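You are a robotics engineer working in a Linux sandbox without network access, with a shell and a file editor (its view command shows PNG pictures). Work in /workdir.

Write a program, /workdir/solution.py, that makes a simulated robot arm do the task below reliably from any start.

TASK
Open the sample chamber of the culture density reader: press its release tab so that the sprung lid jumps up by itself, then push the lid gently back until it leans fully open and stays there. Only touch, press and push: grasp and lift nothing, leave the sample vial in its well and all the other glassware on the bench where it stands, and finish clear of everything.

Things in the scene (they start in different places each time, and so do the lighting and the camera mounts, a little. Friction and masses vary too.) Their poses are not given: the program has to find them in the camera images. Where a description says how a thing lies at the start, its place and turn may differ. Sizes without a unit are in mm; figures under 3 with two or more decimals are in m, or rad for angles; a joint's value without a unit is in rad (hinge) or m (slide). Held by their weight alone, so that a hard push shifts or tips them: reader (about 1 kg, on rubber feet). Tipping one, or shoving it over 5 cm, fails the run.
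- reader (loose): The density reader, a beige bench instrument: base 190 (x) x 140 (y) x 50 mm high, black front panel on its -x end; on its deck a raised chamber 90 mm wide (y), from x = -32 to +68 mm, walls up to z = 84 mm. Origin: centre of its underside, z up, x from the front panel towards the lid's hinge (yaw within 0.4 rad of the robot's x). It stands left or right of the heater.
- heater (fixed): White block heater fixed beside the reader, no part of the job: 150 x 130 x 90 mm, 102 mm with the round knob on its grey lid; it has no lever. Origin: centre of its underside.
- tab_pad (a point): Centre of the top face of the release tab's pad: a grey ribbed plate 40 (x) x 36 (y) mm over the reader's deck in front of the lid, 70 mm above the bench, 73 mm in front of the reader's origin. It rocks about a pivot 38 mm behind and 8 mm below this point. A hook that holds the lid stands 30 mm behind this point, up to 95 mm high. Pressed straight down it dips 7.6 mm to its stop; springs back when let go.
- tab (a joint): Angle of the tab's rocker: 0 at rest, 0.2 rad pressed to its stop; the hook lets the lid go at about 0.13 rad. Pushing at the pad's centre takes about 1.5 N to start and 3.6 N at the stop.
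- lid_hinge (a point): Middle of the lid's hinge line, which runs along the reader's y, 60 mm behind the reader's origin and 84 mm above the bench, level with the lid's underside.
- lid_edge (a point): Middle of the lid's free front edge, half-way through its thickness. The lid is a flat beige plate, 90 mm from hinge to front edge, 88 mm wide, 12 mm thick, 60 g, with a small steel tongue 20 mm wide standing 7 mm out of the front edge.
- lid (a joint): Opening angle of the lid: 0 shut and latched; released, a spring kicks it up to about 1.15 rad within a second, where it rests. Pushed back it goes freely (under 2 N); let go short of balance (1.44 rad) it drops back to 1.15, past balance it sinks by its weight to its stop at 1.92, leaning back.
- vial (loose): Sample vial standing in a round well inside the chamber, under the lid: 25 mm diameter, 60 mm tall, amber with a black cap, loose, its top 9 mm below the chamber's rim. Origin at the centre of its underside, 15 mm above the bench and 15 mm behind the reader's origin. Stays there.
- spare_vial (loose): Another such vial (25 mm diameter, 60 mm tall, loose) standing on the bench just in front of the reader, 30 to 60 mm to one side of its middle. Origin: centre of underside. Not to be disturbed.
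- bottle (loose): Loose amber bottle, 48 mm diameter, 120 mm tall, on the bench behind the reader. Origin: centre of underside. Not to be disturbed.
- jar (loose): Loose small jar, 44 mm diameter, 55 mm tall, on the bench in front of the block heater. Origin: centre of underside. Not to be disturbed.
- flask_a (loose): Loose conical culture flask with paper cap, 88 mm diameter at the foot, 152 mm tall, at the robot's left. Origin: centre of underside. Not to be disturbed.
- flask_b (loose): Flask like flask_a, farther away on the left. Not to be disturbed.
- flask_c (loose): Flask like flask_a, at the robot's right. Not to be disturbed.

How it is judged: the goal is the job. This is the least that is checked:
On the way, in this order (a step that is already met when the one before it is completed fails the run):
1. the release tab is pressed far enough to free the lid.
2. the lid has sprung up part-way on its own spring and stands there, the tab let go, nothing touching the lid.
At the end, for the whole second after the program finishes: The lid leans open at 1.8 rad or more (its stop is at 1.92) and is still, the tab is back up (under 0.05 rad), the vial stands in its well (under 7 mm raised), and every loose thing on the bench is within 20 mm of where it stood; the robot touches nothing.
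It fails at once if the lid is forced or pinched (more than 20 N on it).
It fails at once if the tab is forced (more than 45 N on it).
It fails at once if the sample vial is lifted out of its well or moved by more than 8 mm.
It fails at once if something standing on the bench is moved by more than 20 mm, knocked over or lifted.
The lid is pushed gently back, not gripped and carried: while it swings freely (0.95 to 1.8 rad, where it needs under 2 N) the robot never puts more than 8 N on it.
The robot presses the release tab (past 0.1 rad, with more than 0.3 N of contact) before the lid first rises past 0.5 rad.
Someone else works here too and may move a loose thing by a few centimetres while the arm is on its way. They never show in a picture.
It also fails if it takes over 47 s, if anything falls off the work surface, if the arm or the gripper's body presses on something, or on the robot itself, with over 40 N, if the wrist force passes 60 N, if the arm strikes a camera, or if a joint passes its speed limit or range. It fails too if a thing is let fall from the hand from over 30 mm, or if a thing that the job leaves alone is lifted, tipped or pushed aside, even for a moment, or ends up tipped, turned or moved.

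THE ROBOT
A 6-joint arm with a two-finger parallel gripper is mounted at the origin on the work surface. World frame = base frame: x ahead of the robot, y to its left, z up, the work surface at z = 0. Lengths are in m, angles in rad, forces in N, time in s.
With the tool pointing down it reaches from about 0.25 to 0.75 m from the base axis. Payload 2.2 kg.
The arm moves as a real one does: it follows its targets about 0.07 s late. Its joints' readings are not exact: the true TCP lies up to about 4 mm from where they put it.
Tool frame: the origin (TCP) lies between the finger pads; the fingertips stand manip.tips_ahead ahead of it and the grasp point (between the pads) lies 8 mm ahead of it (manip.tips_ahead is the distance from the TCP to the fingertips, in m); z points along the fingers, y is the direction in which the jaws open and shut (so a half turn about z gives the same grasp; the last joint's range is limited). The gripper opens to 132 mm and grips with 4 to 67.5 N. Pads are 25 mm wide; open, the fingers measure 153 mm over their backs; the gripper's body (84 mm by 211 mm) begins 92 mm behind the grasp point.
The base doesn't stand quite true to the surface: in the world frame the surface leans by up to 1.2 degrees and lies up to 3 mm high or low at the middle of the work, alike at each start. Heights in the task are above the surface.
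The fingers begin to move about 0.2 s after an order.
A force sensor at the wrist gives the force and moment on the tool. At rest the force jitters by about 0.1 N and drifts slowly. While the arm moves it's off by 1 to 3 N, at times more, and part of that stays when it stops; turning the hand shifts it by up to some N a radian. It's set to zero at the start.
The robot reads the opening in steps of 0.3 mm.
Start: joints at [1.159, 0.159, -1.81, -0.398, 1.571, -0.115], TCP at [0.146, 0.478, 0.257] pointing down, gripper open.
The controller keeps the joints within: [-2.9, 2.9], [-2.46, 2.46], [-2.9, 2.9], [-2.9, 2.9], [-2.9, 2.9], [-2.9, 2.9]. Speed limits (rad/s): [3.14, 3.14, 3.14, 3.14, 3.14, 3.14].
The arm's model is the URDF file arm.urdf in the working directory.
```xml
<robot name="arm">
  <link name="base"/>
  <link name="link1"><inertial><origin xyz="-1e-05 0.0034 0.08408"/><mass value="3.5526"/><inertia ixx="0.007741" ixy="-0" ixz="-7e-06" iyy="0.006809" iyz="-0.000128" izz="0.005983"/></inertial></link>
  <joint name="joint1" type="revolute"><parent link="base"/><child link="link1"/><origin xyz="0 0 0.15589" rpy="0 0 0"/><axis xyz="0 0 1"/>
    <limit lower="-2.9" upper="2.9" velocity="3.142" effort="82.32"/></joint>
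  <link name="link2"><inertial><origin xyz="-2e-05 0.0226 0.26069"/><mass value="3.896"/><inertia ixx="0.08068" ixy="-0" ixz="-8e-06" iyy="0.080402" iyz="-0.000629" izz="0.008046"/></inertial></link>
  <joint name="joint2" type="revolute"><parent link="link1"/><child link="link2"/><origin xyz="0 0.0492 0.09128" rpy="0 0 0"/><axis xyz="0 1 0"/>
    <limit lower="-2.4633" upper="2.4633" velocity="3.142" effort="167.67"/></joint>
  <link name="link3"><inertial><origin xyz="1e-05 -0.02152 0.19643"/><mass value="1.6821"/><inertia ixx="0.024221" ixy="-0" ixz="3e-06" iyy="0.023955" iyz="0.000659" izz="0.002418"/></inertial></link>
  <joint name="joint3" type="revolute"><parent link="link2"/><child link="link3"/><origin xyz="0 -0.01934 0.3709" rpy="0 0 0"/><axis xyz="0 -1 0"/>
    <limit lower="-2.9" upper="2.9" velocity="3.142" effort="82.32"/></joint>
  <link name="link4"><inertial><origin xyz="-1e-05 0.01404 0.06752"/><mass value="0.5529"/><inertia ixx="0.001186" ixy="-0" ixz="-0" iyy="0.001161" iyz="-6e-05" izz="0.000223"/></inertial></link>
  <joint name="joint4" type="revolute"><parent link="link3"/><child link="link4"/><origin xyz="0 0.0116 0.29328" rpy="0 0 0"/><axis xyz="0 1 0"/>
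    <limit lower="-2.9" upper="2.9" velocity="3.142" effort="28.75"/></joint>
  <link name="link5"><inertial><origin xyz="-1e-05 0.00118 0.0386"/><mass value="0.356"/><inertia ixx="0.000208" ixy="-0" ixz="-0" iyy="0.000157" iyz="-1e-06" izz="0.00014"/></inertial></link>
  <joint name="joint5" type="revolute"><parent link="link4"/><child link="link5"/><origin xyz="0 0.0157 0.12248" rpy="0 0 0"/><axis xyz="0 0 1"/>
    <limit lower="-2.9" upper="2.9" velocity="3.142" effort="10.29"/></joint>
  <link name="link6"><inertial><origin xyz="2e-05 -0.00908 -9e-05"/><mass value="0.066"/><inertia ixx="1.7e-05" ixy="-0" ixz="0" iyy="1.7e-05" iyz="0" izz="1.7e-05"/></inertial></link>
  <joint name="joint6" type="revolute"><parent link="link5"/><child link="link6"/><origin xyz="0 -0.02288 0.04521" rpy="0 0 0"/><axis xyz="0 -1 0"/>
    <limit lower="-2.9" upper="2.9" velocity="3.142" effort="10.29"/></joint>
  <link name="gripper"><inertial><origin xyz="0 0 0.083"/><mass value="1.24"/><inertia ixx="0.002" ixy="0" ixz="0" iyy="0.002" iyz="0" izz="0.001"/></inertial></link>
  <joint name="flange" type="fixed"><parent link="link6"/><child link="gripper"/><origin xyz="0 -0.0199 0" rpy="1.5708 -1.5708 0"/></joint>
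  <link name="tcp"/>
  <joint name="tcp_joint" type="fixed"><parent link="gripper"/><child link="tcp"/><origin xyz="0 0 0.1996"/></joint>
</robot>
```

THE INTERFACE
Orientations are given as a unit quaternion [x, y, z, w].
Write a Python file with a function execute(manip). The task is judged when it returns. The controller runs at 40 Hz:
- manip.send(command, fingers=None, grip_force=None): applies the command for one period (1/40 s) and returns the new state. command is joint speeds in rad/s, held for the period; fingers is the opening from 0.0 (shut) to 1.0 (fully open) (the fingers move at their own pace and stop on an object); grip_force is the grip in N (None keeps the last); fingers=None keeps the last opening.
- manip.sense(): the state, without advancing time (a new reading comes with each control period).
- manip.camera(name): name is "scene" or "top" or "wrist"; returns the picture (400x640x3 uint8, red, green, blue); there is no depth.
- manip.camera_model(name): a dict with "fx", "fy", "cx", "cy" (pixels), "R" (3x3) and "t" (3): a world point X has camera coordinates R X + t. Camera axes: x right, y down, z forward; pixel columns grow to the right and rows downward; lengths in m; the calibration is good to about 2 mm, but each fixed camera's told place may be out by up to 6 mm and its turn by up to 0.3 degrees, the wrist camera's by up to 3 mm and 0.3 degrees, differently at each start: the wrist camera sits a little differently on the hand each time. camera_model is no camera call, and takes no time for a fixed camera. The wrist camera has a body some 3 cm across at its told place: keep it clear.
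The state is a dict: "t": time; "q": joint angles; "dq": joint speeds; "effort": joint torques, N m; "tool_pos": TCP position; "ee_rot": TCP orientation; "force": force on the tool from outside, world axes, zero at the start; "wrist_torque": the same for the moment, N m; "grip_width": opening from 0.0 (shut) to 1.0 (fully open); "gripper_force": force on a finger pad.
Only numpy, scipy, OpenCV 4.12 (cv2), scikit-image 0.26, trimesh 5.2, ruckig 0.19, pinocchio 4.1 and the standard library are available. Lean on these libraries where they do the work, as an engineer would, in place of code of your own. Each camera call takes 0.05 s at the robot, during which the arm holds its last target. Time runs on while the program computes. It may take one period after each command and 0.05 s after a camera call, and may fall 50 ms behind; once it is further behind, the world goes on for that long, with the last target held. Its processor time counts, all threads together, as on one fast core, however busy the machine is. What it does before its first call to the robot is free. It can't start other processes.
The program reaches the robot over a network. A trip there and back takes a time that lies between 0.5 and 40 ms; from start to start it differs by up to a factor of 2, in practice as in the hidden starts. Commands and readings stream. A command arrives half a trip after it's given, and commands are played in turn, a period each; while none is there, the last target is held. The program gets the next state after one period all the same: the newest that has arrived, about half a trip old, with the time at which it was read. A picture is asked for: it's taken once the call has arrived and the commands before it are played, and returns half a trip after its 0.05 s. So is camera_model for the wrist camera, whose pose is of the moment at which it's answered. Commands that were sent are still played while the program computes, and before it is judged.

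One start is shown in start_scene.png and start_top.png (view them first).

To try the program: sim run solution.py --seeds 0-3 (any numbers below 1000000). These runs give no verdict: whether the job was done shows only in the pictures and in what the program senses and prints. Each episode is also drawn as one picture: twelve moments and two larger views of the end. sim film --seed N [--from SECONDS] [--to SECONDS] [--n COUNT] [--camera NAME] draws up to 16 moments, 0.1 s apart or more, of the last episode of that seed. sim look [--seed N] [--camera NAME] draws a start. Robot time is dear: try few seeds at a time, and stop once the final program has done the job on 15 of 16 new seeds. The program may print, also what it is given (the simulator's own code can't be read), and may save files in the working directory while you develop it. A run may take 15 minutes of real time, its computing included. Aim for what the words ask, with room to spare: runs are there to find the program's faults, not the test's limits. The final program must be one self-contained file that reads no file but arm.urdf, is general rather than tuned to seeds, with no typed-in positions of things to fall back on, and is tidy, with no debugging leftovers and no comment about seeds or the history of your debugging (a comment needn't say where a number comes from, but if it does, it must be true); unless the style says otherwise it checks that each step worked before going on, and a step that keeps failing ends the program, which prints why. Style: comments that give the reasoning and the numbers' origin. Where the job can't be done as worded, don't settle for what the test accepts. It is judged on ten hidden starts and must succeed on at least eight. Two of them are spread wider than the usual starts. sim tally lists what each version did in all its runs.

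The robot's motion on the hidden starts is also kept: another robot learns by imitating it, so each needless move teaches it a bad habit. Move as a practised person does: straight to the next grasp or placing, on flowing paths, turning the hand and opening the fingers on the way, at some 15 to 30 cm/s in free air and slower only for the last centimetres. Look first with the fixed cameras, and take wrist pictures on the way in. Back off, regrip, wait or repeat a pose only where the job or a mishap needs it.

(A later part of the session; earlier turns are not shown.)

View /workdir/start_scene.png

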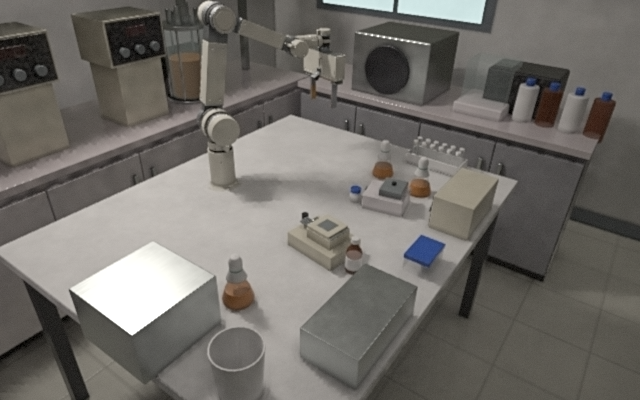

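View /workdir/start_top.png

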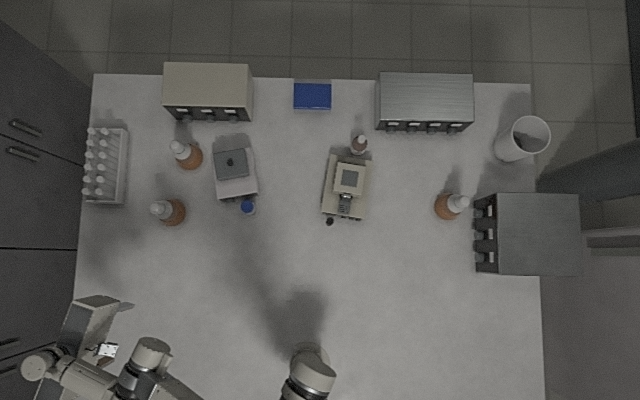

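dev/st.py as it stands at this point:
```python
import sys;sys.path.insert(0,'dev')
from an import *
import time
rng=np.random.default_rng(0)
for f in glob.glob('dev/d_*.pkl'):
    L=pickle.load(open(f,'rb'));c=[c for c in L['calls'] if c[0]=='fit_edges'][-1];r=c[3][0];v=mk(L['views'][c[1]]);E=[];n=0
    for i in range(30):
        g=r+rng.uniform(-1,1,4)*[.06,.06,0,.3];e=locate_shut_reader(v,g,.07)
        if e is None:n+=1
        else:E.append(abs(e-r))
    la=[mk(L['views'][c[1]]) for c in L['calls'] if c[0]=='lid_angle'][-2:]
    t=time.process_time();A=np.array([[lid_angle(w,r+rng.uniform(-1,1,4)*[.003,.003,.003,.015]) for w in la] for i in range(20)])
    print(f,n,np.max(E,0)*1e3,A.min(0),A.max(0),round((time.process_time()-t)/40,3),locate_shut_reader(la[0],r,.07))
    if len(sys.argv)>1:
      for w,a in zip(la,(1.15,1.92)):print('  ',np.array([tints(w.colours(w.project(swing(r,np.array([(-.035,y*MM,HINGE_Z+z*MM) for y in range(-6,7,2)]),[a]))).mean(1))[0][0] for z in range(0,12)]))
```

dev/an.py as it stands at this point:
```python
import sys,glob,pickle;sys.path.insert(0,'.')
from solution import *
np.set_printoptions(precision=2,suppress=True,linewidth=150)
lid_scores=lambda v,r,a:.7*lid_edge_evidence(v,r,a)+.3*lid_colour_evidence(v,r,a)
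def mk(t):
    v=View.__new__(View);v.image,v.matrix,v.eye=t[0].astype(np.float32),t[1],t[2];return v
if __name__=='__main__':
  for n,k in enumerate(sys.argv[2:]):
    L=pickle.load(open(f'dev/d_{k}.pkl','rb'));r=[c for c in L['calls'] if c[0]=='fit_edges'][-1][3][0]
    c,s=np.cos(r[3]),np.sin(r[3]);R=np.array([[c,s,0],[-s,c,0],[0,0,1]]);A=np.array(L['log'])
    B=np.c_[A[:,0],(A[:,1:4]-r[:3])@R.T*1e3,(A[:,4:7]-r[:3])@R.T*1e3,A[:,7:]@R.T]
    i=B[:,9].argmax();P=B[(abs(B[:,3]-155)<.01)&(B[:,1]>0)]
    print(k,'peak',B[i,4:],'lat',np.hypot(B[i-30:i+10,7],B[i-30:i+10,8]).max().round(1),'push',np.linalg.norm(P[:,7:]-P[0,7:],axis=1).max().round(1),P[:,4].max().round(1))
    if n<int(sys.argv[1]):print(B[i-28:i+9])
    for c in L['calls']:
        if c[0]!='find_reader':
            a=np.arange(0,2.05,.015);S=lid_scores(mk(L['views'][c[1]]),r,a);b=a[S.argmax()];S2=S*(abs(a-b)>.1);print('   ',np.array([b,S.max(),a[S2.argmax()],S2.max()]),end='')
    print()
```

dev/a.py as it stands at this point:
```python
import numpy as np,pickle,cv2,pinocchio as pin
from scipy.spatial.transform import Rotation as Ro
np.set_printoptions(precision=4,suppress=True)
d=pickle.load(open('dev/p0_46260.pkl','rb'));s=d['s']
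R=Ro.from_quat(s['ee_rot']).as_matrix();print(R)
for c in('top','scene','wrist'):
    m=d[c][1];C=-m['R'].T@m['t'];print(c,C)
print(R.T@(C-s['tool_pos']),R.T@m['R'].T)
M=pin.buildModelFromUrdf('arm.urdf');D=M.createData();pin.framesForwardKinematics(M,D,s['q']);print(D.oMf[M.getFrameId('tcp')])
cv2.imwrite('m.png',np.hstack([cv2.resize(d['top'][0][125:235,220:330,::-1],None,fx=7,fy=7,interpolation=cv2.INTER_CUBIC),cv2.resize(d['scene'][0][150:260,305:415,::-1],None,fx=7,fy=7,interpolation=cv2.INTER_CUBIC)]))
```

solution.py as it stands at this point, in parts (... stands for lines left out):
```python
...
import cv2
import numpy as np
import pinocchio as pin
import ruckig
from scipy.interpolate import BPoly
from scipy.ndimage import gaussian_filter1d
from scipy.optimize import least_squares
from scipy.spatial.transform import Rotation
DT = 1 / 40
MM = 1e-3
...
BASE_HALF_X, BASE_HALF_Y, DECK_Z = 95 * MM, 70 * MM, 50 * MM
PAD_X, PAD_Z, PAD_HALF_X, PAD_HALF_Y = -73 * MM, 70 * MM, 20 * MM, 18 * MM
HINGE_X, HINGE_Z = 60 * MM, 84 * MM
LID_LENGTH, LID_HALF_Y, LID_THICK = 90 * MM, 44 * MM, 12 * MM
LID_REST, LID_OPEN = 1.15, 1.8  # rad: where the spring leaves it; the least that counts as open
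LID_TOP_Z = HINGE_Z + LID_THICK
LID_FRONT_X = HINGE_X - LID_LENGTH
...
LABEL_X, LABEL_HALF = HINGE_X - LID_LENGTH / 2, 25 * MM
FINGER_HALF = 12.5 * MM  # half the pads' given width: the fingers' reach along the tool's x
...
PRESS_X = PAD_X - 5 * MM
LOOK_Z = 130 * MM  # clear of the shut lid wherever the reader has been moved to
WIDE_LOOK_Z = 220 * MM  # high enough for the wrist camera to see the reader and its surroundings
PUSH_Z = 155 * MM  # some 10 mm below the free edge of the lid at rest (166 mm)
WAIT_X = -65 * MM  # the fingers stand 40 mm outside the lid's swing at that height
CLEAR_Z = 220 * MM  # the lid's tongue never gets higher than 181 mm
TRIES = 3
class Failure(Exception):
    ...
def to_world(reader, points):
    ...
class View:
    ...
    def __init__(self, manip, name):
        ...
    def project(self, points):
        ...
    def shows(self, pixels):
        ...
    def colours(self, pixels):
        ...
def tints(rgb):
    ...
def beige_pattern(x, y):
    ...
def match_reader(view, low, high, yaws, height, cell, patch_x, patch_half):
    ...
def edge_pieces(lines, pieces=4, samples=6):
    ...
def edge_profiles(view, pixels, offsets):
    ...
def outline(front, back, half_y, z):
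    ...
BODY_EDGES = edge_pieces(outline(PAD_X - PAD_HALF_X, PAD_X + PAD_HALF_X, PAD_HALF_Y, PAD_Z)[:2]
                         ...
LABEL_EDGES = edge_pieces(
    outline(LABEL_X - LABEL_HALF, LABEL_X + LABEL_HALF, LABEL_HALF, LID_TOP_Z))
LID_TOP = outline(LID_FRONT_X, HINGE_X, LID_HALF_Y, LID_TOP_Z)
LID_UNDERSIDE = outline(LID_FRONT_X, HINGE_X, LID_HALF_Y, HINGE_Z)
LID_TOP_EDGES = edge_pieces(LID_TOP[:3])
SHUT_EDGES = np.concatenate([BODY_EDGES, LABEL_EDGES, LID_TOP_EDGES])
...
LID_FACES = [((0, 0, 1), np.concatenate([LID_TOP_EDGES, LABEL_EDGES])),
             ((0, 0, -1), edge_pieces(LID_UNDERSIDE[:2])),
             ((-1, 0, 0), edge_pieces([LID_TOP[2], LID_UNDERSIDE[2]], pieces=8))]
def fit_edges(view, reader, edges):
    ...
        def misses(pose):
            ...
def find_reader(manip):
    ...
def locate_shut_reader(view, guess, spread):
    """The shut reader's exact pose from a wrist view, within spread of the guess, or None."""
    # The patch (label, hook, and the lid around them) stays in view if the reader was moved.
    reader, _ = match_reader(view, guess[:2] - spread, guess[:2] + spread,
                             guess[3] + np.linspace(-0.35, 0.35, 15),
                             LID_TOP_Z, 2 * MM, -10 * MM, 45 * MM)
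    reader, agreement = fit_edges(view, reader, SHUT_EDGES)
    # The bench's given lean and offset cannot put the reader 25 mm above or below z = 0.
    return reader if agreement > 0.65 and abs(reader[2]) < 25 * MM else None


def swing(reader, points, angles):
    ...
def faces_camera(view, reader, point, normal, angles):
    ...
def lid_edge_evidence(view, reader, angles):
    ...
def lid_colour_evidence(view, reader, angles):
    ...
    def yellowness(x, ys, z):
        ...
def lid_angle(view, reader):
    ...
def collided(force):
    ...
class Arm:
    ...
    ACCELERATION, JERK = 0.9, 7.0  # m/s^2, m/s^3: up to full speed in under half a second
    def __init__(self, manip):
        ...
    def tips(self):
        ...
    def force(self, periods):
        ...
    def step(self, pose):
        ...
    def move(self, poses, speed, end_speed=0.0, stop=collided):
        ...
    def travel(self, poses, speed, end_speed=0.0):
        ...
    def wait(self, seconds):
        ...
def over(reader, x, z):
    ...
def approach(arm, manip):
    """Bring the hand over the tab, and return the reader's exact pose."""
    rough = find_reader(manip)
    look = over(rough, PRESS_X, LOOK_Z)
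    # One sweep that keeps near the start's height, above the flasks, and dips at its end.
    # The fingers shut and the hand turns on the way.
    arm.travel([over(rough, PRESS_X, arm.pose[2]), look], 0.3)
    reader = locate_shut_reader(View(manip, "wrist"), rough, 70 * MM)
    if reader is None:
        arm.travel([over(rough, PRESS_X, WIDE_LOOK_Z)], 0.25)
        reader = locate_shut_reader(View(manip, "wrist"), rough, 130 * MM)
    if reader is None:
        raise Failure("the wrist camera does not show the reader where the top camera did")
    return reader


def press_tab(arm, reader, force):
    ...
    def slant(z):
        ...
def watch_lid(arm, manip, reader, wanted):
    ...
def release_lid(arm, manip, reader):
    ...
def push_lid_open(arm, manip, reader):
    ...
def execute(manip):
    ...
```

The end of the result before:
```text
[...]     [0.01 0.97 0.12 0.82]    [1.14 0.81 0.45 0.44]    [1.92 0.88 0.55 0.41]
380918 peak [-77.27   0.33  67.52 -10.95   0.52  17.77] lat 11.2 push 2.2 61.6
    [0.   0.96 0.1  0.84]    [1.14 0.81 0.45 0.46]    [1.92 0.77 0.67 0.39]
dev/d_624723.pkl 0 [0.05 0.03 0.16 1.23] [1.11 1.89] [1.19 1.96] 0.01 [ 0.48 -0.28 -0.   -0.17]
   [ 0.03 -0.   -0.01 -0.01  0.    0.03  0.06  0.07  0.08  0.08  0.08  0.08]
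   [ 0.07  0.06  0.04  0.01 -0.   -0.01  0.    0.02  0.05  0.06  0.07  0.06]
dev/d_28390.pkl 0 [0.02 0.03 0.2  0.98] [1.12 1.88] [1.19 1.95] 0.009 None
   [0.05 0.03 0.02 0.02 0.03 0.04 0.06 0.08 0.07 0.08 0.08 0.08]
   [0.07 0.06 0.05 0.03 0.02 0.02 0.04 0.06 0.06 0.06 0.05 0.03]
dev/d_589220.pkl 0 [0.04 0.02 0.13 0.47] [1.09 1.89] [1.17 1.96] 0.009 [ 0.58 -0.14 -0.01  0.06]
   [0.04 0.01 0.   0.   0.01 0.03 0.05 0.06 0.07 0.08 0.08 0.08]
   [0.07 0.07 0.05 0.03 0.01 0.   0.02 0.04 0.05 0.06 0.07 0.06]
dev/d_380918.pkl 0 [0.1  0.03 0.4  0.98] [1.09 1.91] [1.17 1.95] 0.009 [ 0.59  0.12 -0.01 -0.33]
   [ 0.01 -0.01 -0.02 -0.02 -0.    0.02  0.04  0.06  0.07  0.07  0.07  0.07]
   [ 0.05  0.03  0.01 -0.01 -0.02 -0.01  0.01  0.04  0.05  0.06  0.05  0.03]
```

```bash
cd /workdir; python - <<'E'
s=open('solution.py').read()
s=s.replace('''    reader, _ = match_reader(view, guess[:2] - spread, guess[:2] + spread,
                             guess[3] + np.linspace(-0.35, 0.35, 15),
                             LID_TOP_Z, 2 * MM, -10 * MM, 45 * MM)
''','''    reader, score = match_reader(view, guess[:2] - spread, guess[:2] + spread,
                                 guess[3] + np.linspace(-0.35, 0.35, 15),
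                                 LID_TOP_Z, 2 * MM, -10 * MM, 45 * MM)
    if score < 0.7:
        return None
''')
open('solution.py','w').write(s)
E
python - <<'E'
import sys;sys.path.insert(0,'dev')
from an import *
for f in glob.glob('dev/d_*.pkl'):
    L=pickle.load(open(f,'rb'));g=L['calls'][0][3]
    print([round(match_reader(mk(v),g[:2]-.07,g[:2]+.07,g[3]+np.linspace(-.35,.35,15),.096,.002,-.01,.045)[1],2) for v in L['views'][1:]])
E
cat solution.py - dev/tail.py > dev/t2.py <<'E'
_fr=find_reader
def find_reader(m):
    r=_fr(m);print('true rough',r);return r+([-.05,.02,0,.15] if r[1]>0 else [.04,-.035,0,-.15])
_mv=Arm.move;_n={'p':0,'l':0}
def mv(s,poses,speed,end_speed=0.,stop=collided):
    if s.pose[1]<0:
        if speed==.015 and not _n['p']:_n['p']=1;poses=[s.pose+(poses[0]-s.pose)*.3]
        if speed==.06 and not _n['l']:_n['l']=1;poses=[s.pose+(poses[0]-s.pose)*.35]
    return _mv(s,poses,speed,end_speed,stop)
Arm.move=mv
E
sim run dev/t2.py --seeds 6-7
```

```text
[0.95, 0.58, 0.43]
[0.96, 0.55, 0.49]
[0.96, 0.56, 0.45]
[0.95, 0.58, 0.45]
seed 6: ran (9.03 s, 0.05 s of it while the program computed)
  peaks (forces smoothed over 0.04 s; joint_speed as a share of its limit): {'wrist_N': 16.01, 'joint_speed': 0.26}
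  printed:
    true rough [ 0.496  0.229  0.    -0.12 ]
    find_reader 0.1083 [0.446 0.249 0.    0.03 ]
    fit_edges 1.925 (array([ 0.5002,  0.2326,  0.0014, -0.0912]), np.float64(0.896551724137931))
    lid_angle 5.1667 1.14
    The lid has sprung up to 1.14 rad.
    lid_angle 7.7333 1.9349999999999998
    The lid leans open at 1.93 rad.
    dump 644132
seed 7: ran (17.22 s)
  peaks (forces smoothed over 0.04 s; joint_speed as a share of its limit): {'wrist_N': 18.97, 'joint_speed': 0.28}
  printed:
    true rough [ 0.628 -0.113  0.    -0.24 ]
    find_reader 0.0583 [ 0.668 -0.148  0.    -0.39 ]
    fit_edges 3.225 (array([ 0.626 , -0.1101, -0.0066, -0.2201]), np.float64(0.9230769230769231))
    lid_angle 5.4167 0.045
    lid_angle 5.9917 0.015
    lid_angle 6.5583 0.06
    fit_edges 6.5583 (array([ 0.6259, -0.1103, -0.006 , -0.2161]), np.float64(0.9791666666666666))
    lid_angle 9.45 1.14
    The lid has sprung up to 1.14 rad.
    lid_angle 11.3917 1.125
    lid_angle 11.9583 1.14
    lid_angle 12.525 1.14
    lid_angle 15.9167 1.9349999999999998
    The lid leans open at 1.93 rad.
    dump 269280
seed 6 drawn, picture: /workdir/pics/film_9_6.png
seed 7 drawn, picture: /workdir/pics/film_9_7.png
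2 run
```

```bash
cd /workdir; python - <<'E'
s=open('solution.py').read()
if 'The reader stands at' not in s:
  s=s.replace('''the top camera did")
''','''the top camera did")
    shift = np.linalg.norm(reader[:2] - rough[:2]) / MM
    print(f"The reader stands at ({reader[0]:.3f}, {reader[1]:.3f}), yaw {reader[3]:.2f}, "
          f"{shift:.0f} mm from where the top camera put it.")
''')
open('solution.py','w').write(s)
E
cat solution.py; python dev/an.py 0 644132 269280
```

```text
"""Open the density reader's sample chamber: press the release tab, then push the lid back.

The shut fingers point down throughout and serve as one stiff finger. The top camera finds the
reader roughly. The wrist camera finds it exactly from just above the tab, late enough to see
where it stands if someone has moved it, and measures the lid's angle after each step.
"""
import cv2
import numpy as np
import pinocchio as pin
import ruckig
from scipy.interpolate import BPoly
from scipy.ndimage import gaussian_filter1d
from scipy.optimize import least_squares
from scipy.spatial.transform import Rotation

DT = 1 / 40
MM = 1e-3

# The reader in its own frame (x towards the hinge, z up), from the task's description.
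BASE_HALF_X, BASE_HALF_Y, DECK_Z = 95 * MM, 70 * MM, 50 * MM
PAD_X, PAD_Z, PAD_HALF_X, PAD_HALF_Y = -73 * MM, 70 * MM, 20 * MM, 18 * MM
HINGE_X, HINGE_Z = 60 * MM, 84 * MM
LID_LENGTH, LID_HALF_Y, LID_THICK = 90 * MM, 44 * MM, 12 * MM
LID_REST, LID_OPEN = 1.15, 1.8  # rad: where the spring leaves it; the least that counts as open
LID_TOP_Z = HINGE_Z + LID_THICK
LID_FRONT_X = HINGE_X - LID_LENGTH
# The grey square label in the middle of the lid, measured in wrist pictures against the lid.
LABEL_X, LABEL_HALF = HINGE_X - LID_LENGTH / 2, 25 * MM

FINGER_HALF = 12.5 * MM  # half the pads' given width: the fingers' reach along the tool's x

# The fingertips' places on the reader's centre line.
# Pressing 5 mm in front of the pad's centre keeps the whole tip on the pad and about 10 mm
# from the hook, which nods forward as the tab goes down. The gripper's body then stays 20 mm
# outside the lid's swing and over 10 mm above the flasks.
PRESS_X = PAD_X - 5 * MM
LOOK_Z = 130 * MM  # clear of the shut lid wherever the reader has been moved to
WIDE_LOOK_Z = 220 * MM  # high enough for the wrist camera to see the reader and its surroundings
PUSH_Z = 155 * MM  # some 10 mm below the free edge of the lid at rest (166 mm)
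WAIT_X = -65 * MM  # the fingers stand 40 mm outside the lid's swing at that height
CLEAR_Z = 220 * MM  # the lid's tongue never gets higher than 181 mm

TRIES = 3


class Failure(Exception):
    """A step cannot be completed; the message says why."""


# ---------------------------------------------------------------------------- seeing

def to_world(reader, points):
    """Reader-frame points in the world; a reader pose is (x, y, z, yaw)."""
    c, s = np.cos(reader[3]), np.sin(reader[3])
    return np.asarray(points) @ np.array([[c, s, 0], [-s, c, 0], [0, 0, 1]]) + reader[:3]


class View:
    """A picture together with the model of the camera that took it."""

    def __init__(self, manip, name):
        self.image = manip.camera(name).astype(np.float32)
        m = manip.camera_model(name)
        intrinsics = np.array([[m["fx"], 0, m["cx"]], [0, m["fy"], m["cy"]], [0, 0, 1]])
        self.matrix = intrinsics @ np.column_stack([m["R"], m["t"]])
        self.eye = -np.transpose(m["R"]) @ m["t"]

    def project(self, points):
        p = points @ self.matrix[:, :3].T + self.matrix[:, 3]
        return p[..., :2] / p[..., 2:]

    def shows(self, pixels):
        rows, columns = self.image.shape[:2]
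        return np.all((pixels >= 0) & (pixels <= [columns - 1, rows - 1]), axis=-1)

    def colours(self, pixels):
        """Interpolated colours at an array of pixels; outside the picture, the border's."""
        flat = pixels.reshape(len(pixels), -1, 2).astype(np.float32)
        rgb = cv2.remap(self.image, flat, None, cv2.INTER_LINEAR, borderMode=cv2.BORDER_REPLICATE)
        return rgb.reshape(*pixels.shape[:-1], 3)


def tints(rgb):
    """Yellowness and redness. As ratios they hardly change in shadow; +20 calms dark pixels."""
    red, green, blue = np.moveaxis(rgb, -1, 0)
    return (green - blue) / (green + 20), (red - green) / (green + 20)


def beige_pattern(x, y):
    """The shut reader from above: 1 where beige, 0 on the bench, less on the blue-grey parts."""
    body = (abs(x) < BASE_HALF_X) & (abs(y) < BASE_HALF_Y)
    label = (abs(x - LABEL_X) < LABEL_HALF) & (abs(y) < LABEL_HALF)
    tab = body & (x < LID_FRONT_X) & (abs(y) < PAD_HALF_Y)
    return np.where(label | tab, -0.5, body).astype(np.float32)


def match_reader(view, low, high, yaws, height, cell, patch_x, patch_half):
    """Search for the reader's colour pattern in the view, rectified on a level plane.

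    The reader's origin is sought between the world (x, y) corners low and high. The template
    is a square of half-size patch_half about the point patch_x on the reader's centre line.
    Returns the pose and its correlation.
    """
    n = round(patch_half / cell)
    border = n * cell + abs(patch_x)
    xs, ys = (np.arange(a - border, b + border, cell) for a, b in zip(low, high))
    plane = np.stack(np.broadcast_arrays(xs, ys[:, None], height), axis=-1)
    yellow, red = tints(cv2.GaussianBlur(view.colours(view.project(plane)), (0, 0), 0.8))
    # The medians take out the light's colour. The orange flasks are yellower than the reader
    # and can stand right beside it, so whatever is clearly red is blanked.
    beige = np.clip(yellow - np.median(yellow), -0.12, 0.12)
    beige[cv2.dilate(red - np.median(red), np.ones((5, 5))) > 0.12] = 0

    dx, dy = np.meshgrid(*[np.arange(-n, n + 1) * cell] * 2)
    best, best_score = None, -np.inf
    for yaw in yaws:
        c, s = np.cos(yaw), np.sin(yaw)
        template = beige_pattern(c * dx + s * dy + patch_x, c * dy - s * dx)
        template = cv2.GaussianBlur(template, (0, 0), 1)
        _, score, _, (i, j) = cv2.minMaxLoc(
            cv2.matchTemplate(beige, template, cv2.TM_CCOEFF_NORMED))
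        if score > best_score:
            best = np.array([xs[i + n] - c * patch_x, ys[j + n] - s * patch_x, 0, yaw])
            best_score = score
    return best, best_score


def edge_pieces(lines, pieces=4, samples=6):
    """Points along straight edges, grouped in short pieces: shape (piece, sample, 3)."""
    along = np.linspace(0.08, 0.92, pieces * samples)[:, None]  # corners are blurred: left out
    points = [(1 - along) * a + along * b for a, b in np.array(lines)]
    return np.reshape(points, (-1, samples, 3))


def edge_profiles(view, pixels, offsets):
    """Colours across edge pieces (pixels: piece, sample, 2), averaged along each piece.

    Returns the profiles (piece, offset, 3), the pieces' normals, and which are in the picture.
    """
    tangent = pixels[:, -1] - pixels[:, 0]
    normal = tangent[:, ::-1] * [1, -1] / np.linalg.norm(tangent, axis=1, keepdims=True)
    grid = pixels[:, :, None] + offsets[:, None] * normal[:, None, None]
    return view.colours(grid).mean(axis=1), normal, view.shows(grid).all(axis=(1, 2))


def outline(front, back, half_y, z):
    """A level rectangle's edges: left, right, front, back."""
    a, b = (front, half_y, z), (back, half_y, z)
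    c, d = (back, -half_y, z), (front, -half_y, z)
    return [(a, b), (c, d), (d, a), (b, c)]


# Edges that show from above the tab. The lid's are given as they lie when it is shut.
BODY_EDGES = edge_pieces(outline(PAD_X - PAD_HALF_X, PAD_X + PAD_HALF_X, PAD_HALF_Y, PAD_Z)[:2]
                         + outline(-BASE_HALF_X, BASE_HALF_X, BASE_HALF_Y, DECK_Z))
LABEL_EDGES = edge_pieces(
    outline(LABEL_X - LABEL_HALF, LABEL_X + LABEL_HALF, LABEL_HALF, LID_TOP_Z))
LID_TOP = outline(LID_FRONT_X, HINGE_X, LID_HALF_Y, LID_TOP_Z)
LID_UNDERSIDE = outline(LID_FRONT_X, HINGE_X, LID_HALF_Y, HINGE_Z)
LID_TOP_EDGES = edge_pieces(LID_TOP[:3])
SHUT_EDGES = np.concatenate([BODY_EDGES, LABEL_EDGES, LID_TOP_EDGES])
# The lid's top, underside and free end: outward normal and edges. The free end moves the most
# with the angle, so its edges are given more pieces.
LID_FACES = [((0, 0, 1), np.concatenate([LID_TOP_EDGES, LABEL_EDGES])),
             ((0, 0, -1), edge_pieces(LID_UNDERSIDE[:2])),
             ((-1, 0, 0), edge_pieces([LID_TOP[2], LID_UNDERSIDE[2]], pieces=8))]


def fit_edges(view, reader, edges):
    """Refine the reader's pose on its edges. Returns it and the share of edges that agree."""
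    for reach in (7, 4, 3):  # pixels searched to each side, fewer as the fit closes in
        offsets = np.arange(-reach, reach + 0.1, 0.25)
        pixels = view.project(to_world(reader, edges))
        profiles, normal, shown = edge_profiles(view, pixels, offsets)
        slope = np.linalg.norm(gaussian_filter1d(profiles, 3, axis=1, order=1), axis=2) / 0.25
        seen = shown & (slope.max(axis=1) > 2)  # levels per pixel: above the pictures' noise
        if seen.sum() < len(edges) / 3:
            return reader, 0.0
        middle, normal = edges[seen].mean(axis=1), normal[seen]
        found = pixels[seen].mean(axis=1) + normal * offsets[slope[seen].argmax(axis=1), None]

        def misses(pose):
            return np.sum((view.project(to_world(pose, middle)) - found) * normal, axis=1)

        fit = least_squares(misses, reader, loss="cauchy", f_scale=reach / 5,
                            x_scale=[MM, MM, MM, 0.01], max_nfev=12)
        reader = fit.x
    return reader, np.sum(abs(fit.fun) < 1.5) / shown.sum()


def find_reader(manip):
    """The reader's rough pose (to a centimetre or two) from the top camera."""
    for _ in range(TRIES):
        # All the bench within the arm's reach, and half as much yaw again as described. The
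        # pad's height is about midway between deck and lid; the patch holds the whole reader.
        reader, score = match_reader(View(manip, "top"), (0.25, -0.5), (0.78, 0.5),
                                     np.linspace(-0.6, 0.6, 21), PAD_Z, 3 * MM, 0, 135 * MM)
        if score > 0.6:  # in sample pictures the reader scored over 0.8, all else under 0.5
            return reader
    raise Failure("the top camera does not show the shut reader")


def locate_shut_reader(view, guess, spread):
    """The shut reader's exact pose from a wrist view, within spread of the guess, or None."""
    # The patch (label, hook, and the lid around them) stays in view if the reader was moved.
    reader, score = match_reader(view, guess[:2] - spread, guess[:2] + spread,
                                 guess[3] + np.linspace(-0.35, 0.35, 15),
                                 LID_TOP_Z, 2 * MM, -10 * MM, 45 * MM)
    if score < 0.7:
        return None
    reader, agreement = fit_edges(view, reader, SHUT_EDGES)
    # The bench's given lean and offset cannot put the reader 25 mm above or below z = 0.
    return reader if agreement > 0.65 and abs(reader[2]) < 25 * MM else None


def swing(reader, points, angles):
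    """Where points of the shut lid lie in the world at each angle: shape (angle, ..., 3)."""
    hinge = np.array([HINGE_X, 0, HINGE_Z])
    turns = Rotation.from_rotvec(np.outer(angles, [0, 1, 0])).as_matrix()
    return to_world(reader, np.einsum("aij,...j->a...i", turns, points - hinge) + hinge)


def faces_camera(view, reader, point, normal, angles):
    """At which angles the lid's face with this point and outward normal can be seen."""
    foot, head = swing(reader, point, angles), swing(reader, point + normal, angles)
    return np.sum((head - foot) * (view.eye - foot), axis=1) > 0


def lid_edge_evidence(view, reader, angles):
    """For each angle, how well the picture's edges bear out a lid standing there (0 to 1)."""
    total, count = 0, 0
    for normal, edges in LID_FACES:
        pixels = view.project(swing(reader, edges, angles)).reshape(-1, edges.shape[1], 2)
        profiles, _, shown = edge_profiles(view, pixels, np.array([-1.5, 1.5]))
        contrast = np.linalg.norm(profiles[:, 1] - profiles[:, 0], axis=1)
        facing = faces_camera(view, reader, edges[0, 0], normal, angles)
        visible = shown.reshape(len(angles), -1) & facing[:, None]
        # Beige on beige is faint, so contrast saturates: many edges outweigh a few strong ones.
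        total = total + np.sum(visible * np.tanh(contrast / 15).reshape(visible.shape), axis=1)
        count = count + visible.sum(axis=1)
    return total / np.maximum(count, 20)  # a lid mostly out of the picture cannot score well


def lid_colour_evidence(view, reader, angles):
    """For each angle, whether tongue and label are grey where they would be (0 to 1).

    This tells the lid from the chamber's rim, which has much the same outline.
    """
    def yellowness(x, ys, z):
        points = np.array([(x, y * MM, z) for y in ys])
        return tints(view.colours(view.project(swing(reader, points, angles))).mean(axis=1))[0]

    beige = yellowness(LID_FRONT_X, [-38, -32, -26, 26, 32, 38], HINGE_Z + LID_THICK / 2)
    grey = yellowness(LID_FRONT_X - 5 * MM, range(-6, 7, 2), HINGE_Z + LID_THICK / 3)
    label = yellowness(LABEL_X, [-21, -19, -17, 17, 19, 21], LID_TOP_Z)  # wide of the vial's cap
    label_shows = faces_camera(view, reader, LABEL_EDGES[0, 0], (0, 0, 1), angles)
    grey = np.where(label_shows, np.maximum(grey, label), grey)
    return np.clip((beige - grey) / 0.08, 0, 1)


def lid_angle(view, reader):
    """The lid's opening angle in a wrist view, or NaN if no angle fits the picture."""
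    angles = np.arange(0, 2.05, 0.015)  # a step moves the free edge by two or three pixels
    scores = (0.7 * lid_edge_evidence(view, reader, angles)
              + 0.3 * lid_colour_evidence(view, reader, angles))
    return angles[scores.argmax()] if scores.max() > 0.5 else np.nan


# ---------------------------------------------------------------------------- moving

def collided(force):
    """Well above the sensor's error in motion, and well below the wrist's 60 N."""
    return np.linalg.norm(force) > 18


class Arm:
    """Moves the shut fingers, pointing down. A pose is the fingertips' (x, y, z) and a yaw."""

    ACCELERATION, JERK = 0.9, 7.0  # m/s^2, m/s^3: up to full speed in under half a second

    def __init__(self, manip):
        self.model = pin.buildModelFromUrdf("arm.urdf")
        self.data = self.model.createData()
        self.tcp = self.model.getFrameId("tcp")
        self.manip = manip
        self.state = manip.sense()
        self.q = np.array(self.state["q"])
        tool_x = Rotation.from_quat(self.state["ee_rot"]).apply([1, 0, 0])
        self.pose = np.r_[self.tips(), np.arctan2(tool_x[1], tool_x[0])]
        self.speed = 0.0
        self.forces = [self.state["force"]]

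    def tips(self):
        """Where the fingertips are read to be; self.pose is where they are sent."""
        return self.state["tool_pos"] - np.array([0, 0, self.manip.tips_ahead])

    def force(self, periods):
        return np.mean(self.forces[-periods:], axis=0)

    def step(self, pose):
        """Send the joints to a nearby pose in one period."""
        c, s = np.cos(pose[3]), np.sin(pose[3])
        rotation = np.array([[c, s, 0], [s, -c, 0], [0, 0, -1]])
        position = pose[:3] + [0, 0, self.manip.tips_ahead]
        q = self.q
        for _ in range(3):  # Newton steps
            jacobian = pin.computeFrameJacobian(self.model, self.data, q, self.tcp,
                                                pin.LOCAL_WORLD_ALIGNED)
            now = pin.updateFramePlacement(self.model, self.data, self.tcp)
            error = np.r_[position - now.translation, pin.log3(rotation @ now.rotation.T)]
            q = q + np.linalg.solve(jacobian, error)
        speeds = (q - self.q) / DT
        if (np.any(abs(speeds) > 0.8 * self.model.velocityLimit)
                or np.any(abs(q) > self.model.upperPositionLimit - 0.05)):
            raise Failure("the path leaves the arm's reach")
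        self.state = self.manip.send(speeds, fingers=0.0)
        self.q, self.pose = q, pose
        self.forces.append(self.state["force"])

    def move(self, poses, speed, end_speed=0.0, stop=collided):
        """Follow the Bezier curve from here with these control poses; the last is the goal.

        With an end speed the next move flows on from this one. Returns False, having stopped,
        if stop() holds for the change in the force on the hand.
        """
        control = np.array([self.pose, *poses])
        curve = BPoly(control[:, None], [0, 1])
        u = np.linspace(0, 1, 400)
        # A radian of turn counts as 0.1 m, the half-width of the gripper's body.
        steps = np.linalg.norm(np.diff(curve(u), axis=0) * [1, 1, 1, 0.1], axis=1)
        distance = np.r_[0, np.cumsum(steps)]

        plan, timing = ruckig.InputParameter(1), ruckig.Trajectory(1)
        plan.current_position, plan.current_velocity = [0.0], [self.speed]
        plan.target_position, plan.target_velocity = [distance[-1]], [end_speed]
        plan.max_velocity = [speed]
        plan.max_acceleration, plan.max_jerk = [self.ACCELERATION], [self.JERK]
        ruckig.Ruckig(1).calculate(plan, timing)

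        offset = self.force(8)  # the sensor's offset wanders, so only the change counts
        periods = max(1, round(timing.duration / DT))
        for t in np.linspace(0, timing.duration, periods + 1)[1:]:
            self.step(curve(np.interp(timing.at_time(t)[0][0], distance, u)))
            if stop and stop(self.force(2) - offset):
                self.speed = 0.0
                return False
        self.speed = end_speed
        return True

    def travel(self, poses, speed, end_speed=0.0):
        """A move through free air, where any contact ends the job."""
        if not self.move(poses, speed, end_speed):
            self.move([self.pose + [0, 0, 30 * MM, 0]], 0.1, stop=None)
            raise Failure("the hand ran into something")

    def wait(self, seconds):
        for _ in range(round(seconds / DT)):
            self.step(self.pose)


def over(reader, x, z):
    """The hand's pose on the reader's centre line, with the wrist camera on the hinge's side."""
    return np.r_[to_world(reader, [x, 0, z]), reader[3]]


# ---------------------------------------------------------------------------- the job

def approach(arm, manip):
    """Bring the hand over the tab, and return the reader's exact pose."""
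    rough = find_reader(manip)
    look = over(rough, PRESS_X, LOOK_Z)
    # One sweep that keeps near the start's height, above the flasks, and dips at its end.
    # The fingers shut and the hand turns on the way.
    arm.travel([over(rough, PRESS_X, arm.pose[2]), look], 0.3)
    reader = locate_shut_reader(View(manip, "wrist"), rough, 70 * MM)
    if reader is None:
        arm.travel([over(rough, PRESS_X, WIDE_LOOK_Z)], 0.25)
        reader = locate_shut_reader(View(manip, "wrist"), rough, 130 * MM)
    if reader is None:
        raise Failure("the wrist camera does not show the reader where the top camera did")
    shift = np.linalg.norm(reader[:2] - rough[:2]) / MM
    print(f"The reader stands at ({reader[0]:.3f}, {reader[1]:.3f}), yaw {reader[3]:.2f}, "
          f"{shift:.0f} mm from where the top camera put it.")
    return reader


def press_tab(arm, reader, force):
    """Press until the tab pushes back with this force, then rise to the height for pushing."""
    # The pad lies 8 mm above its pivot, so it comes forward by about a fifth of its dip.
    # Pressing along that slant keeps the grippy fingertips from dragging on it.
    def slant(z):
        return over(reader, PRESS_X + 0.2 * (z - PAD_Z), z)

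    # Any sideways correction is made while still above the hook. The slow part begins 10 mm
    # above the pad, more than the error of the wrist camera's told place and of the fit.
    arm.travel([over(reader, PRESS_X, LOOK_Z - 5 * MM), over(reader, PRESS_X, LID_TOP_Z + 5 * MM),
                slant(PAD_Z + 10 * MM)], 0.15, end_speed=0.015)
    # Slowly, because the arm runs on for about 0.1 s after the stop is felt.
    arm.move([slant(PAD_Z - 15 * MM)], 0.015, stop=lambda change: change[2] > force)
    # The target is by now some 2 mm inside the stop. Starting the rise at speed takes that
    # back before the lagging arm has turned all of it into force.
    arm.speed = 0.04
    arm.move([over(reader, PRESS_X, PUSH_Z - 15 * MM), over(reader, WAIT_X, PUSH_Z)], 0.2,
             stop=None)


def watch_lid(arm, manip, reader, wanted):
    """Measure the lid's angle, giving it up to a second to reach the wanted one."""
    for pause in (0, 0.5, 0.5):
        arm.wait(pause)
        view = View(manip, "wrist")
        angle = lid_angle(view, reader)
        if angle >= wanted:
            break
    return angle, view


def release_lid(arm, manip, reader):
    """Press the tab and see that the lid has sprung up. Returns the reader's latest pose."""
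    sprung = LID_REST - 0.15
    for attempt in range(TRIES):
        # The tab takes 3.6 N at its stop, a little more under the fingers' rear edge, so 7 N
        # means the stop. Should the sensor's error end a press early, the next is firmer.
        press_tab(arm, reader, 7 + 3 * attempt)
        angle, view = watch_lid(arm, manip, reader, sprung)
        if angle >= sprung:
            print(f"The lid has sprung up to {angle:.2f} rad.")
            return reader
        reader = locate_shut_reader(view, reader, 70 * MM)
        if reader is None:
            raise Failure("after the press the lid is seen neither shut nor sprung up")
    raise Failure(f"the lid is still shut after {TRIES} presses")


def push_lid_open(arm, manip, reader):
    """Push the lid over its balance with the fingers' side, rise clear, and see that it stays."""
    # The lid overhangs, so its free edge is met first; the hand is slow from 10 mm before it.
    near_x = HINGE_X - LID_LENGTH * np.cos(LID_REST) - FINGER_HALF - 10 * MM
    # At 1.75 rad the tips are 22 mm past the balance (1.44) and 13 mm short of pinning the lid
    # on its stop (1.92). It sinks the rest by its own weight.
    far_x = HINGE_X - (PUSH_Z - HINGE_Z) / np.tan(1.75) - FINGER_HALF
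    for attempt in range(TRIES):
        if attempt:
            arm.travel([over(reader, WAIT_X, CLEAR_Z), over(reader, WAIT_X, PUSH_Z)], 0.2)
        arm.travel([over(reader, near_x, PUSH_Z)], 0.15, end_speed=0.06)
        # The free lid takes under 2 N and may get 8 N; give way before that.
        arm.move([over(reader, far_x, PUSH_Z)], 0.06,
                 stop=lambda change: np.linalg.norm(change) > 5)
        # Back off before rising, so as not to rub on the lid. From the end of this move the
        # wrist camera looks straight down on the open lid's edge.
        back = arm.pose + over(reader, -35 * MM, 0) - over(reader, 0, 0)
        arm.travel([back, back + [0, 0, CLEAR_Z - PUSH_Z, 0]], 0.2)
        angle, _ = watch_lid(arm, manip, reader, LID_OPEN)
        if angle >= LID_OPEN:
            print(f"The lid leans open at {angle:.2f} rad.")
            return
        if not angle >= LID_REST - 0.15:
            raise Failure("after the push the lid is seen neither open nor at its rest")
    raise Failure(f"the lid does not stay open after {TRIES} pushes")


def execute(manip):
    cv2.setNumThreads(1)  # all threads' time counts, and these pictures are small
    arm = Arm(manip)
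    try:
        reader = approach(arm, manip)
        reader = release_lid(arm, manip, reader)
        push_lid_open(arm, manip, reader)
    except Failure as failure:
        print(f"Stopped: {failure}.")
644132 peak [-78.69   0.44  59.73  -3.44  -6.63  15.66] lat 7.6 push 1.5 61.6
    [0.   0.97 0.1  0.66]    [1.14 0.52 0.46 0.42]    [1.93 0.82 1.8  0.4 ]
269280 peak [-78.03   0.59  63.88  -8.32   4.45  16.99] lat 9.6 push 2.3 61.5
    [0.   0.68 0.1  0.57]    [0.04 0.88 0.18 0.76]    [0.01 0.86 0.12 0.77]    [0.04 0.86 0.18 0.75]    [0.04 0.86 0.18 0.75]    [1.14 0.85 0.45 0.47]    [1.12 0.77 1.24 0.47]    [1.14 0.8  1.24 0.48]    [1.14 0.8  1.26 0.46]    [1.93 0.81 0.42 0.4 ]
```

```bash
cd /workdir; cat > dev/ov.py <<'E'
import sys;sys.path.insert(0,'dev')
from an import *
rows=[]
for k in sys.argv[1:]:
    L=pickle.load(open(f'dev/d_{k}.pkl','rb'));r=[c for c in L['calls'] if c[0]=='fit_edges'][-1][3][0];row=[]
    for t,a in zip(L['views'][1:],(0,1.15,1.92)):
        v=mk(t);o=cv2.resize(t[0][:280,160:480,::-1],None,fx=2,fy=2,interpolation=cv2.INTER_CUBIC)
        P=np.concatenate([to_world(r,BODY_EDGES)]+[swing(r,e,[a])[0] for _,e in LID_FACES]).reshape(-1,3)
        for p in v.project(P[::2]):cv2.circle(o,tuple(((p-[160,0])*2+.5).round().astype(int).tolist()),1,(0,0,255),-1)
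        row.append(o);f=fit_edges(v,r,BODY_EDGES);print(k,a,lid_edge_evidence(v,r,[a]),lid_colour_evidence(v,r,[a]),(f[0]-r)*1e3,f[1])
    rows.append(np.hstack(row))
cv2.imwrite('m.png',np.vstack(rows))
E
python dev/ov.py 644132 28390
```

View /workdir/m.png

```text
644132 0 [0.95] [1.] [ 1.16 -1.34  7.   -7.79] 0.6875
644132 1.15 [0.43] [0.49] [ 1.88 -1.11  6.39  2.  ] 0.8
644132 1.92 [0.73] [1.] [ 2.67 -1.22  1.56 -2.86] 0.625
28390 0 [0.99] [0.77] [-2.67  0.58  1.    1.52] 0.75
28390 1.15 [0.8] [0.65] [ 0.78 -1.89  2.23 -1.9 ] 0.95
28390 1.92 [0.85] [0.68] [ 3.47 -1.98  3.31 -5.88] 0.8333333333333334
```

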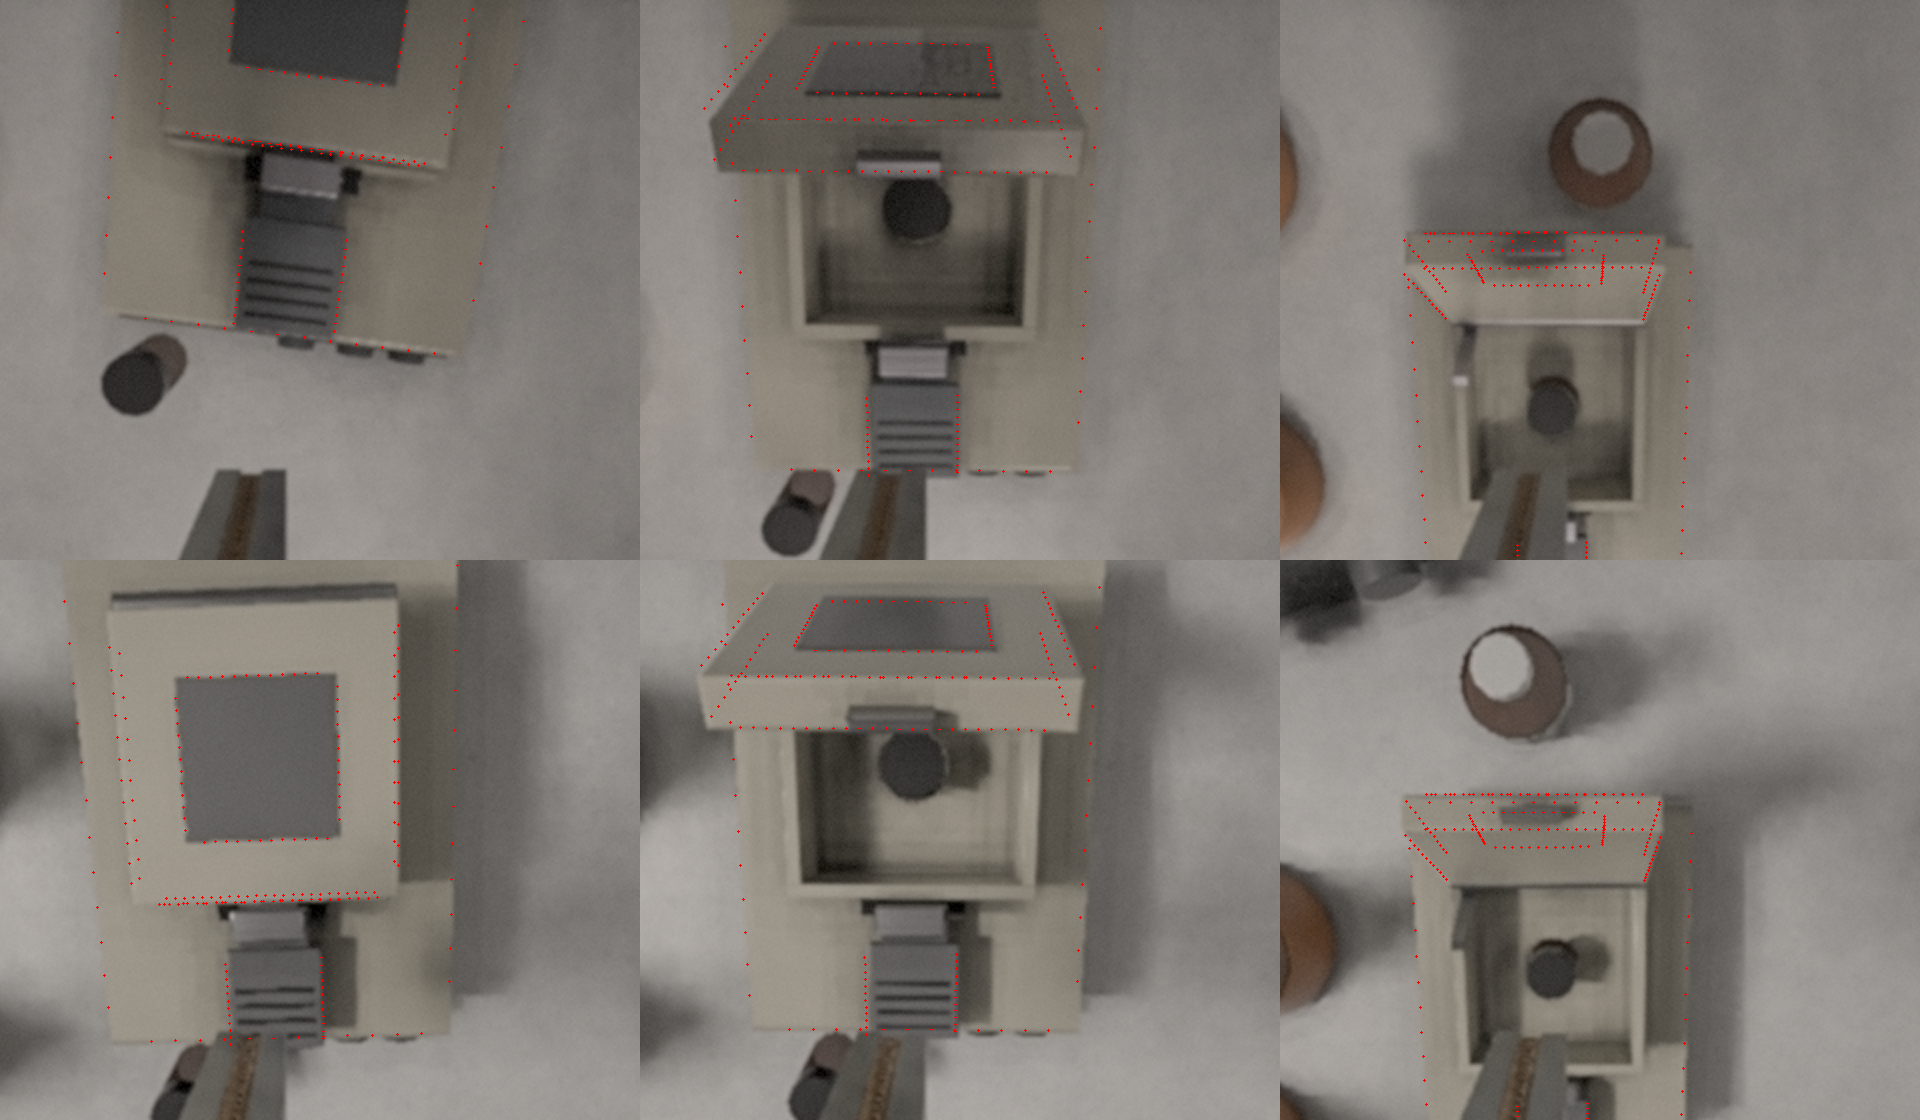

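```bash
cd /workdir; python - <<'E'
s=open('solution.py').read()
def rep(a,b):
    global s
    assert s.count(a)==1,a
    s=s.replace(a,b)
rep('''        contrast = np.linalg.norm(profiles[:, 1] - profiles[:, 0], axis=1)
''','''        contrast = (np.linalg.norm(profiles[:, 1] - profiles[:, 0], axis=1)
                    / (profiles.mean(axis=(1, 2)) + 20))
''')
rep("contrast / 15","contrast / 0.1")
rep('''    scores = (0.7 * lid_edge_evidence(view, reader, angles)
              + 0.3 * lid_colour_evidence(view, reader, angles))
''','''    # The arm still creeps between a picture and its pose, so allow 2 mm to either side.
    edges = np.max([lid_edge_evidence(view, np.r_[to_world(reader, [0, y, 0]), reader[3]], angles)
                    for y in (-2 * MM, 0, 2 * MM)], axis=0)
    scores = 0.7 * edges + 0.3 * lid_colour_evidence(view, reader, angles)
''')
rep("scores.max() > 0.5 else","scores.max() > 0.45 else")
rep('''    # Slowly, because the arm runs on for about 0.1 s after the stop is felt.
    arm.move([slant(PAD_Z - 15 * MM)]''','''    # Slowly, because the arm runs on for about 0.1 s after the stop is felt. The goal lies the
    # pad's 7.6 mm of travel plus the same 10 mm of margin below it, so the force ends the move.
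    arm.move([slant(PAD_Z - 17.6 * MM)]''')
rep("    if score < 0.7:\n","    if score < 0.7:  # in sample pictures a shut reader scored over 0.9, an open one under 0.6\n")
rep("keeps the grippy fingertips from dragging on it","lessens the grippy fingertips' drag on it")
rep("the fingers stand 40 mm outside","the fingers stand over 40 mm outside")
rep("def fit_edges(view, reader, edges):\n    \"\"\"Refine the reader's pose on its edges. Returns it and the share of edges that agree.","def fit_edges(view, reader, edges):\n    \"\"\"Refine the reader's pose on these edges. Returns it and the share of edges that agree.")
open('solution.py','w').write(s)
s=open('dev/an.py').read()
s=s.replace(".7*lid_edge_evidence(v,r,a)",".7*np.max([lid_edge_evidence(v,np.r_[to_world(r,[0,y,0]),r[3]],a) for y in(-.002,0,.002)],0)")
open('dev/an.py','w').write(s)
E
python dev/an.py 0 644132 269280 624723 28390 589220 380918; python dev/st.py
python - <<'E'
import sys;sys.path.insert(0,'dev')
from an import *
for f in glob.glob('dev/d_*.pkl'):
    L=pickle.load(open(f,'rb'));g=L['calls'][0][3]
    print(match_reader(mk(L['views'][0]),(0.25, -0.5), (0.78, 0.5),np.linspace(-0.6, 0.6, 21), PAD_Z, 3 * MM, 0, 135 * MM)[1],[round(match_reader(mk(v),g[:2]-.07,g[:2]+.07,g[3]+np.linspace(-.35,.35,15),.096,.002,-.01,.045)[1],2) for v in L['views'][1:]])
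# kinematic reach check with a mock robot
import solution as S,itertools
s0=pickle.load(open('dev/p0_46260.pkl','rb'))['s']
class M:
    tips_ahead=.019;mx=0
    def sense(s):return s0
    def send(s,v,fingers):s.mx=max(s.mx,abs(v).max());return s0
S.watch_lid=lambda *a:(1.92,None);S.print=lambda *a:0
for x,y in itertools.product((.38,.66,.70),(-.36,0,.33)):
  o=[]
  for w in(-.55,.55):
    m=M();a=Arm(m);r=np.array([x,y,0,w])
    try:a.travel([over(r,PRESS_X,a.pose[2]),over(r,PRESS_X,LOOK_Z)],.3);press_tab(a,r,7);push_lid_open(a,m,r);o.append(round(m.mx,2))
    except Failure as e:o.append(str(e))
  print(x,y,o)
E
```

```text
644132 peak [-78.69   0.44  59.73  -3.44  -6.63  15.66] lat 7.6 push 1.5 61.6
    [0.   0.98 0.1  0.7 ]    [1.14 0.7  0.46 0.49]    [1.92 0.91 2.04 0.43]
269280 peak [-78.03   0.59  63.88  -8.32   4.45  16.99] lat 9.6 push 2.3 61.5
    [0.   0.68 0.42 0.61]    [0.04 0.88 0.18 0.77]    [0.01 0.86 0.12 0.78]    [0.04 0.86 0.18 0.77]    [0.04 0.86 0.18 0.77]    [1.14 0.86 0.45 0.53]    [1.12 0.78 1.24 0.49]    [1.14 0.81 1.24 0.5 ]    [1.14 0.81 1.26 0.49]    [1.93 0.83 0.01 0.51]
624723 peak [-77.54  -0.59  67.04  -8.98   4.33  20.22] lat 10.2 push 1.9 61.5
    [0.   0.93 0.1  0.81]    [1.14 0.86 0.45 0.54]    [1.93 0.87 2.04 0.53]
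28390 peak [-77.81   0.8   65.    -1.89  -6.93  14.33] lat 7.3 push 1.8 61.6
    [0.   0.92 0.1  0.82]    [1.16 0.82 0.2  0.53]    [1.92 0.8  0.   0.49]
589220 peak [-78.29  -0.9   63.59 -10.62   0.19  17.62] lat 10.9 push 1.6 61.5
    [0.01 0.97 0.12 0.84]    [1.14 0.82 1.02 0.5 ]    [1.92 0.91 0.55 0.49]
380918 peak [-77.27   0.33  67.52 -10.95   0.52  17.77] lat 11.2 push 2.2 61.6
    [0.   0.97 0.1  0.88]    [1.14 0.87 0.45 0.53]    [1.92 0.8  0.   0.45]
dev/d_624723.pkl 0 [0.05 0.03 0.16 1.23] [1.11 1.89] [1.19 1.96] 0.029 None
dev/d_28390.pkl 0 [0.02 0.03 0.2  0.98] [1.12 1.89] [1.19 1.95] 0.027 None
dev/d_589220.pkl 0 [0.04 0.02 0.13 0.47] [1.09 1.89] [1.17 1.95] 0.027 None
dev/d_269280.pkl 0 [0.02 0.02 0.14 0.34] [1.11 1.91] [1.17 1.96] 0.027 None
dev/d_380918.pkl 0 [0.09 0.03 0.43 0.99] [1.09 1.89] [1.17 1.96] 0.027 None
dev/d_644132.pkl 0 [0.14 0.11 0.55 1.38] [0.4  1.89] [1.36 1.96] 0.028 None
0.8935635089874268 [0.95, 0.58, 0.43]
0.8511402010917664 [0.96, 0.55, 0.49]
0.8508792519569397 [0.96, 0.56, 0.45]
0.8801530003547668 [0.94, 0.96, 0.96, 0.96, 0.6, 0.58, 0.57, 0.57, 0.48]
0.9102446436882019 [0.95, 0.58, 0.45]
0.8779026865959167 [0.96, 0.61, 0.64]
0.38 -0.36 [np.float64(1.23), np.float64(1.3)]
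0.38 0 [np.float64(1.48), np.float64(1.48)]
0.38 0.33 [np.float64(1.57), np.float64(0.94)]
0.66 -0.36 ["the path leaves the arm's reach", np.float64(0.97)]
0.66 0 [np.float64(0.65), np.float64(0.71)]
0.66 0.33 [np.float64(0.76), np.float64(1.24)]
0.7 -0.36 ["the path leaves the arm's reach", "the path leaves the arm's reach"]
0.7 0 [np.float64(0.64), np.float64(0.69)]
0.7 0.33 [np.float64(1.11), "the path leaves the arm's reach"]
```

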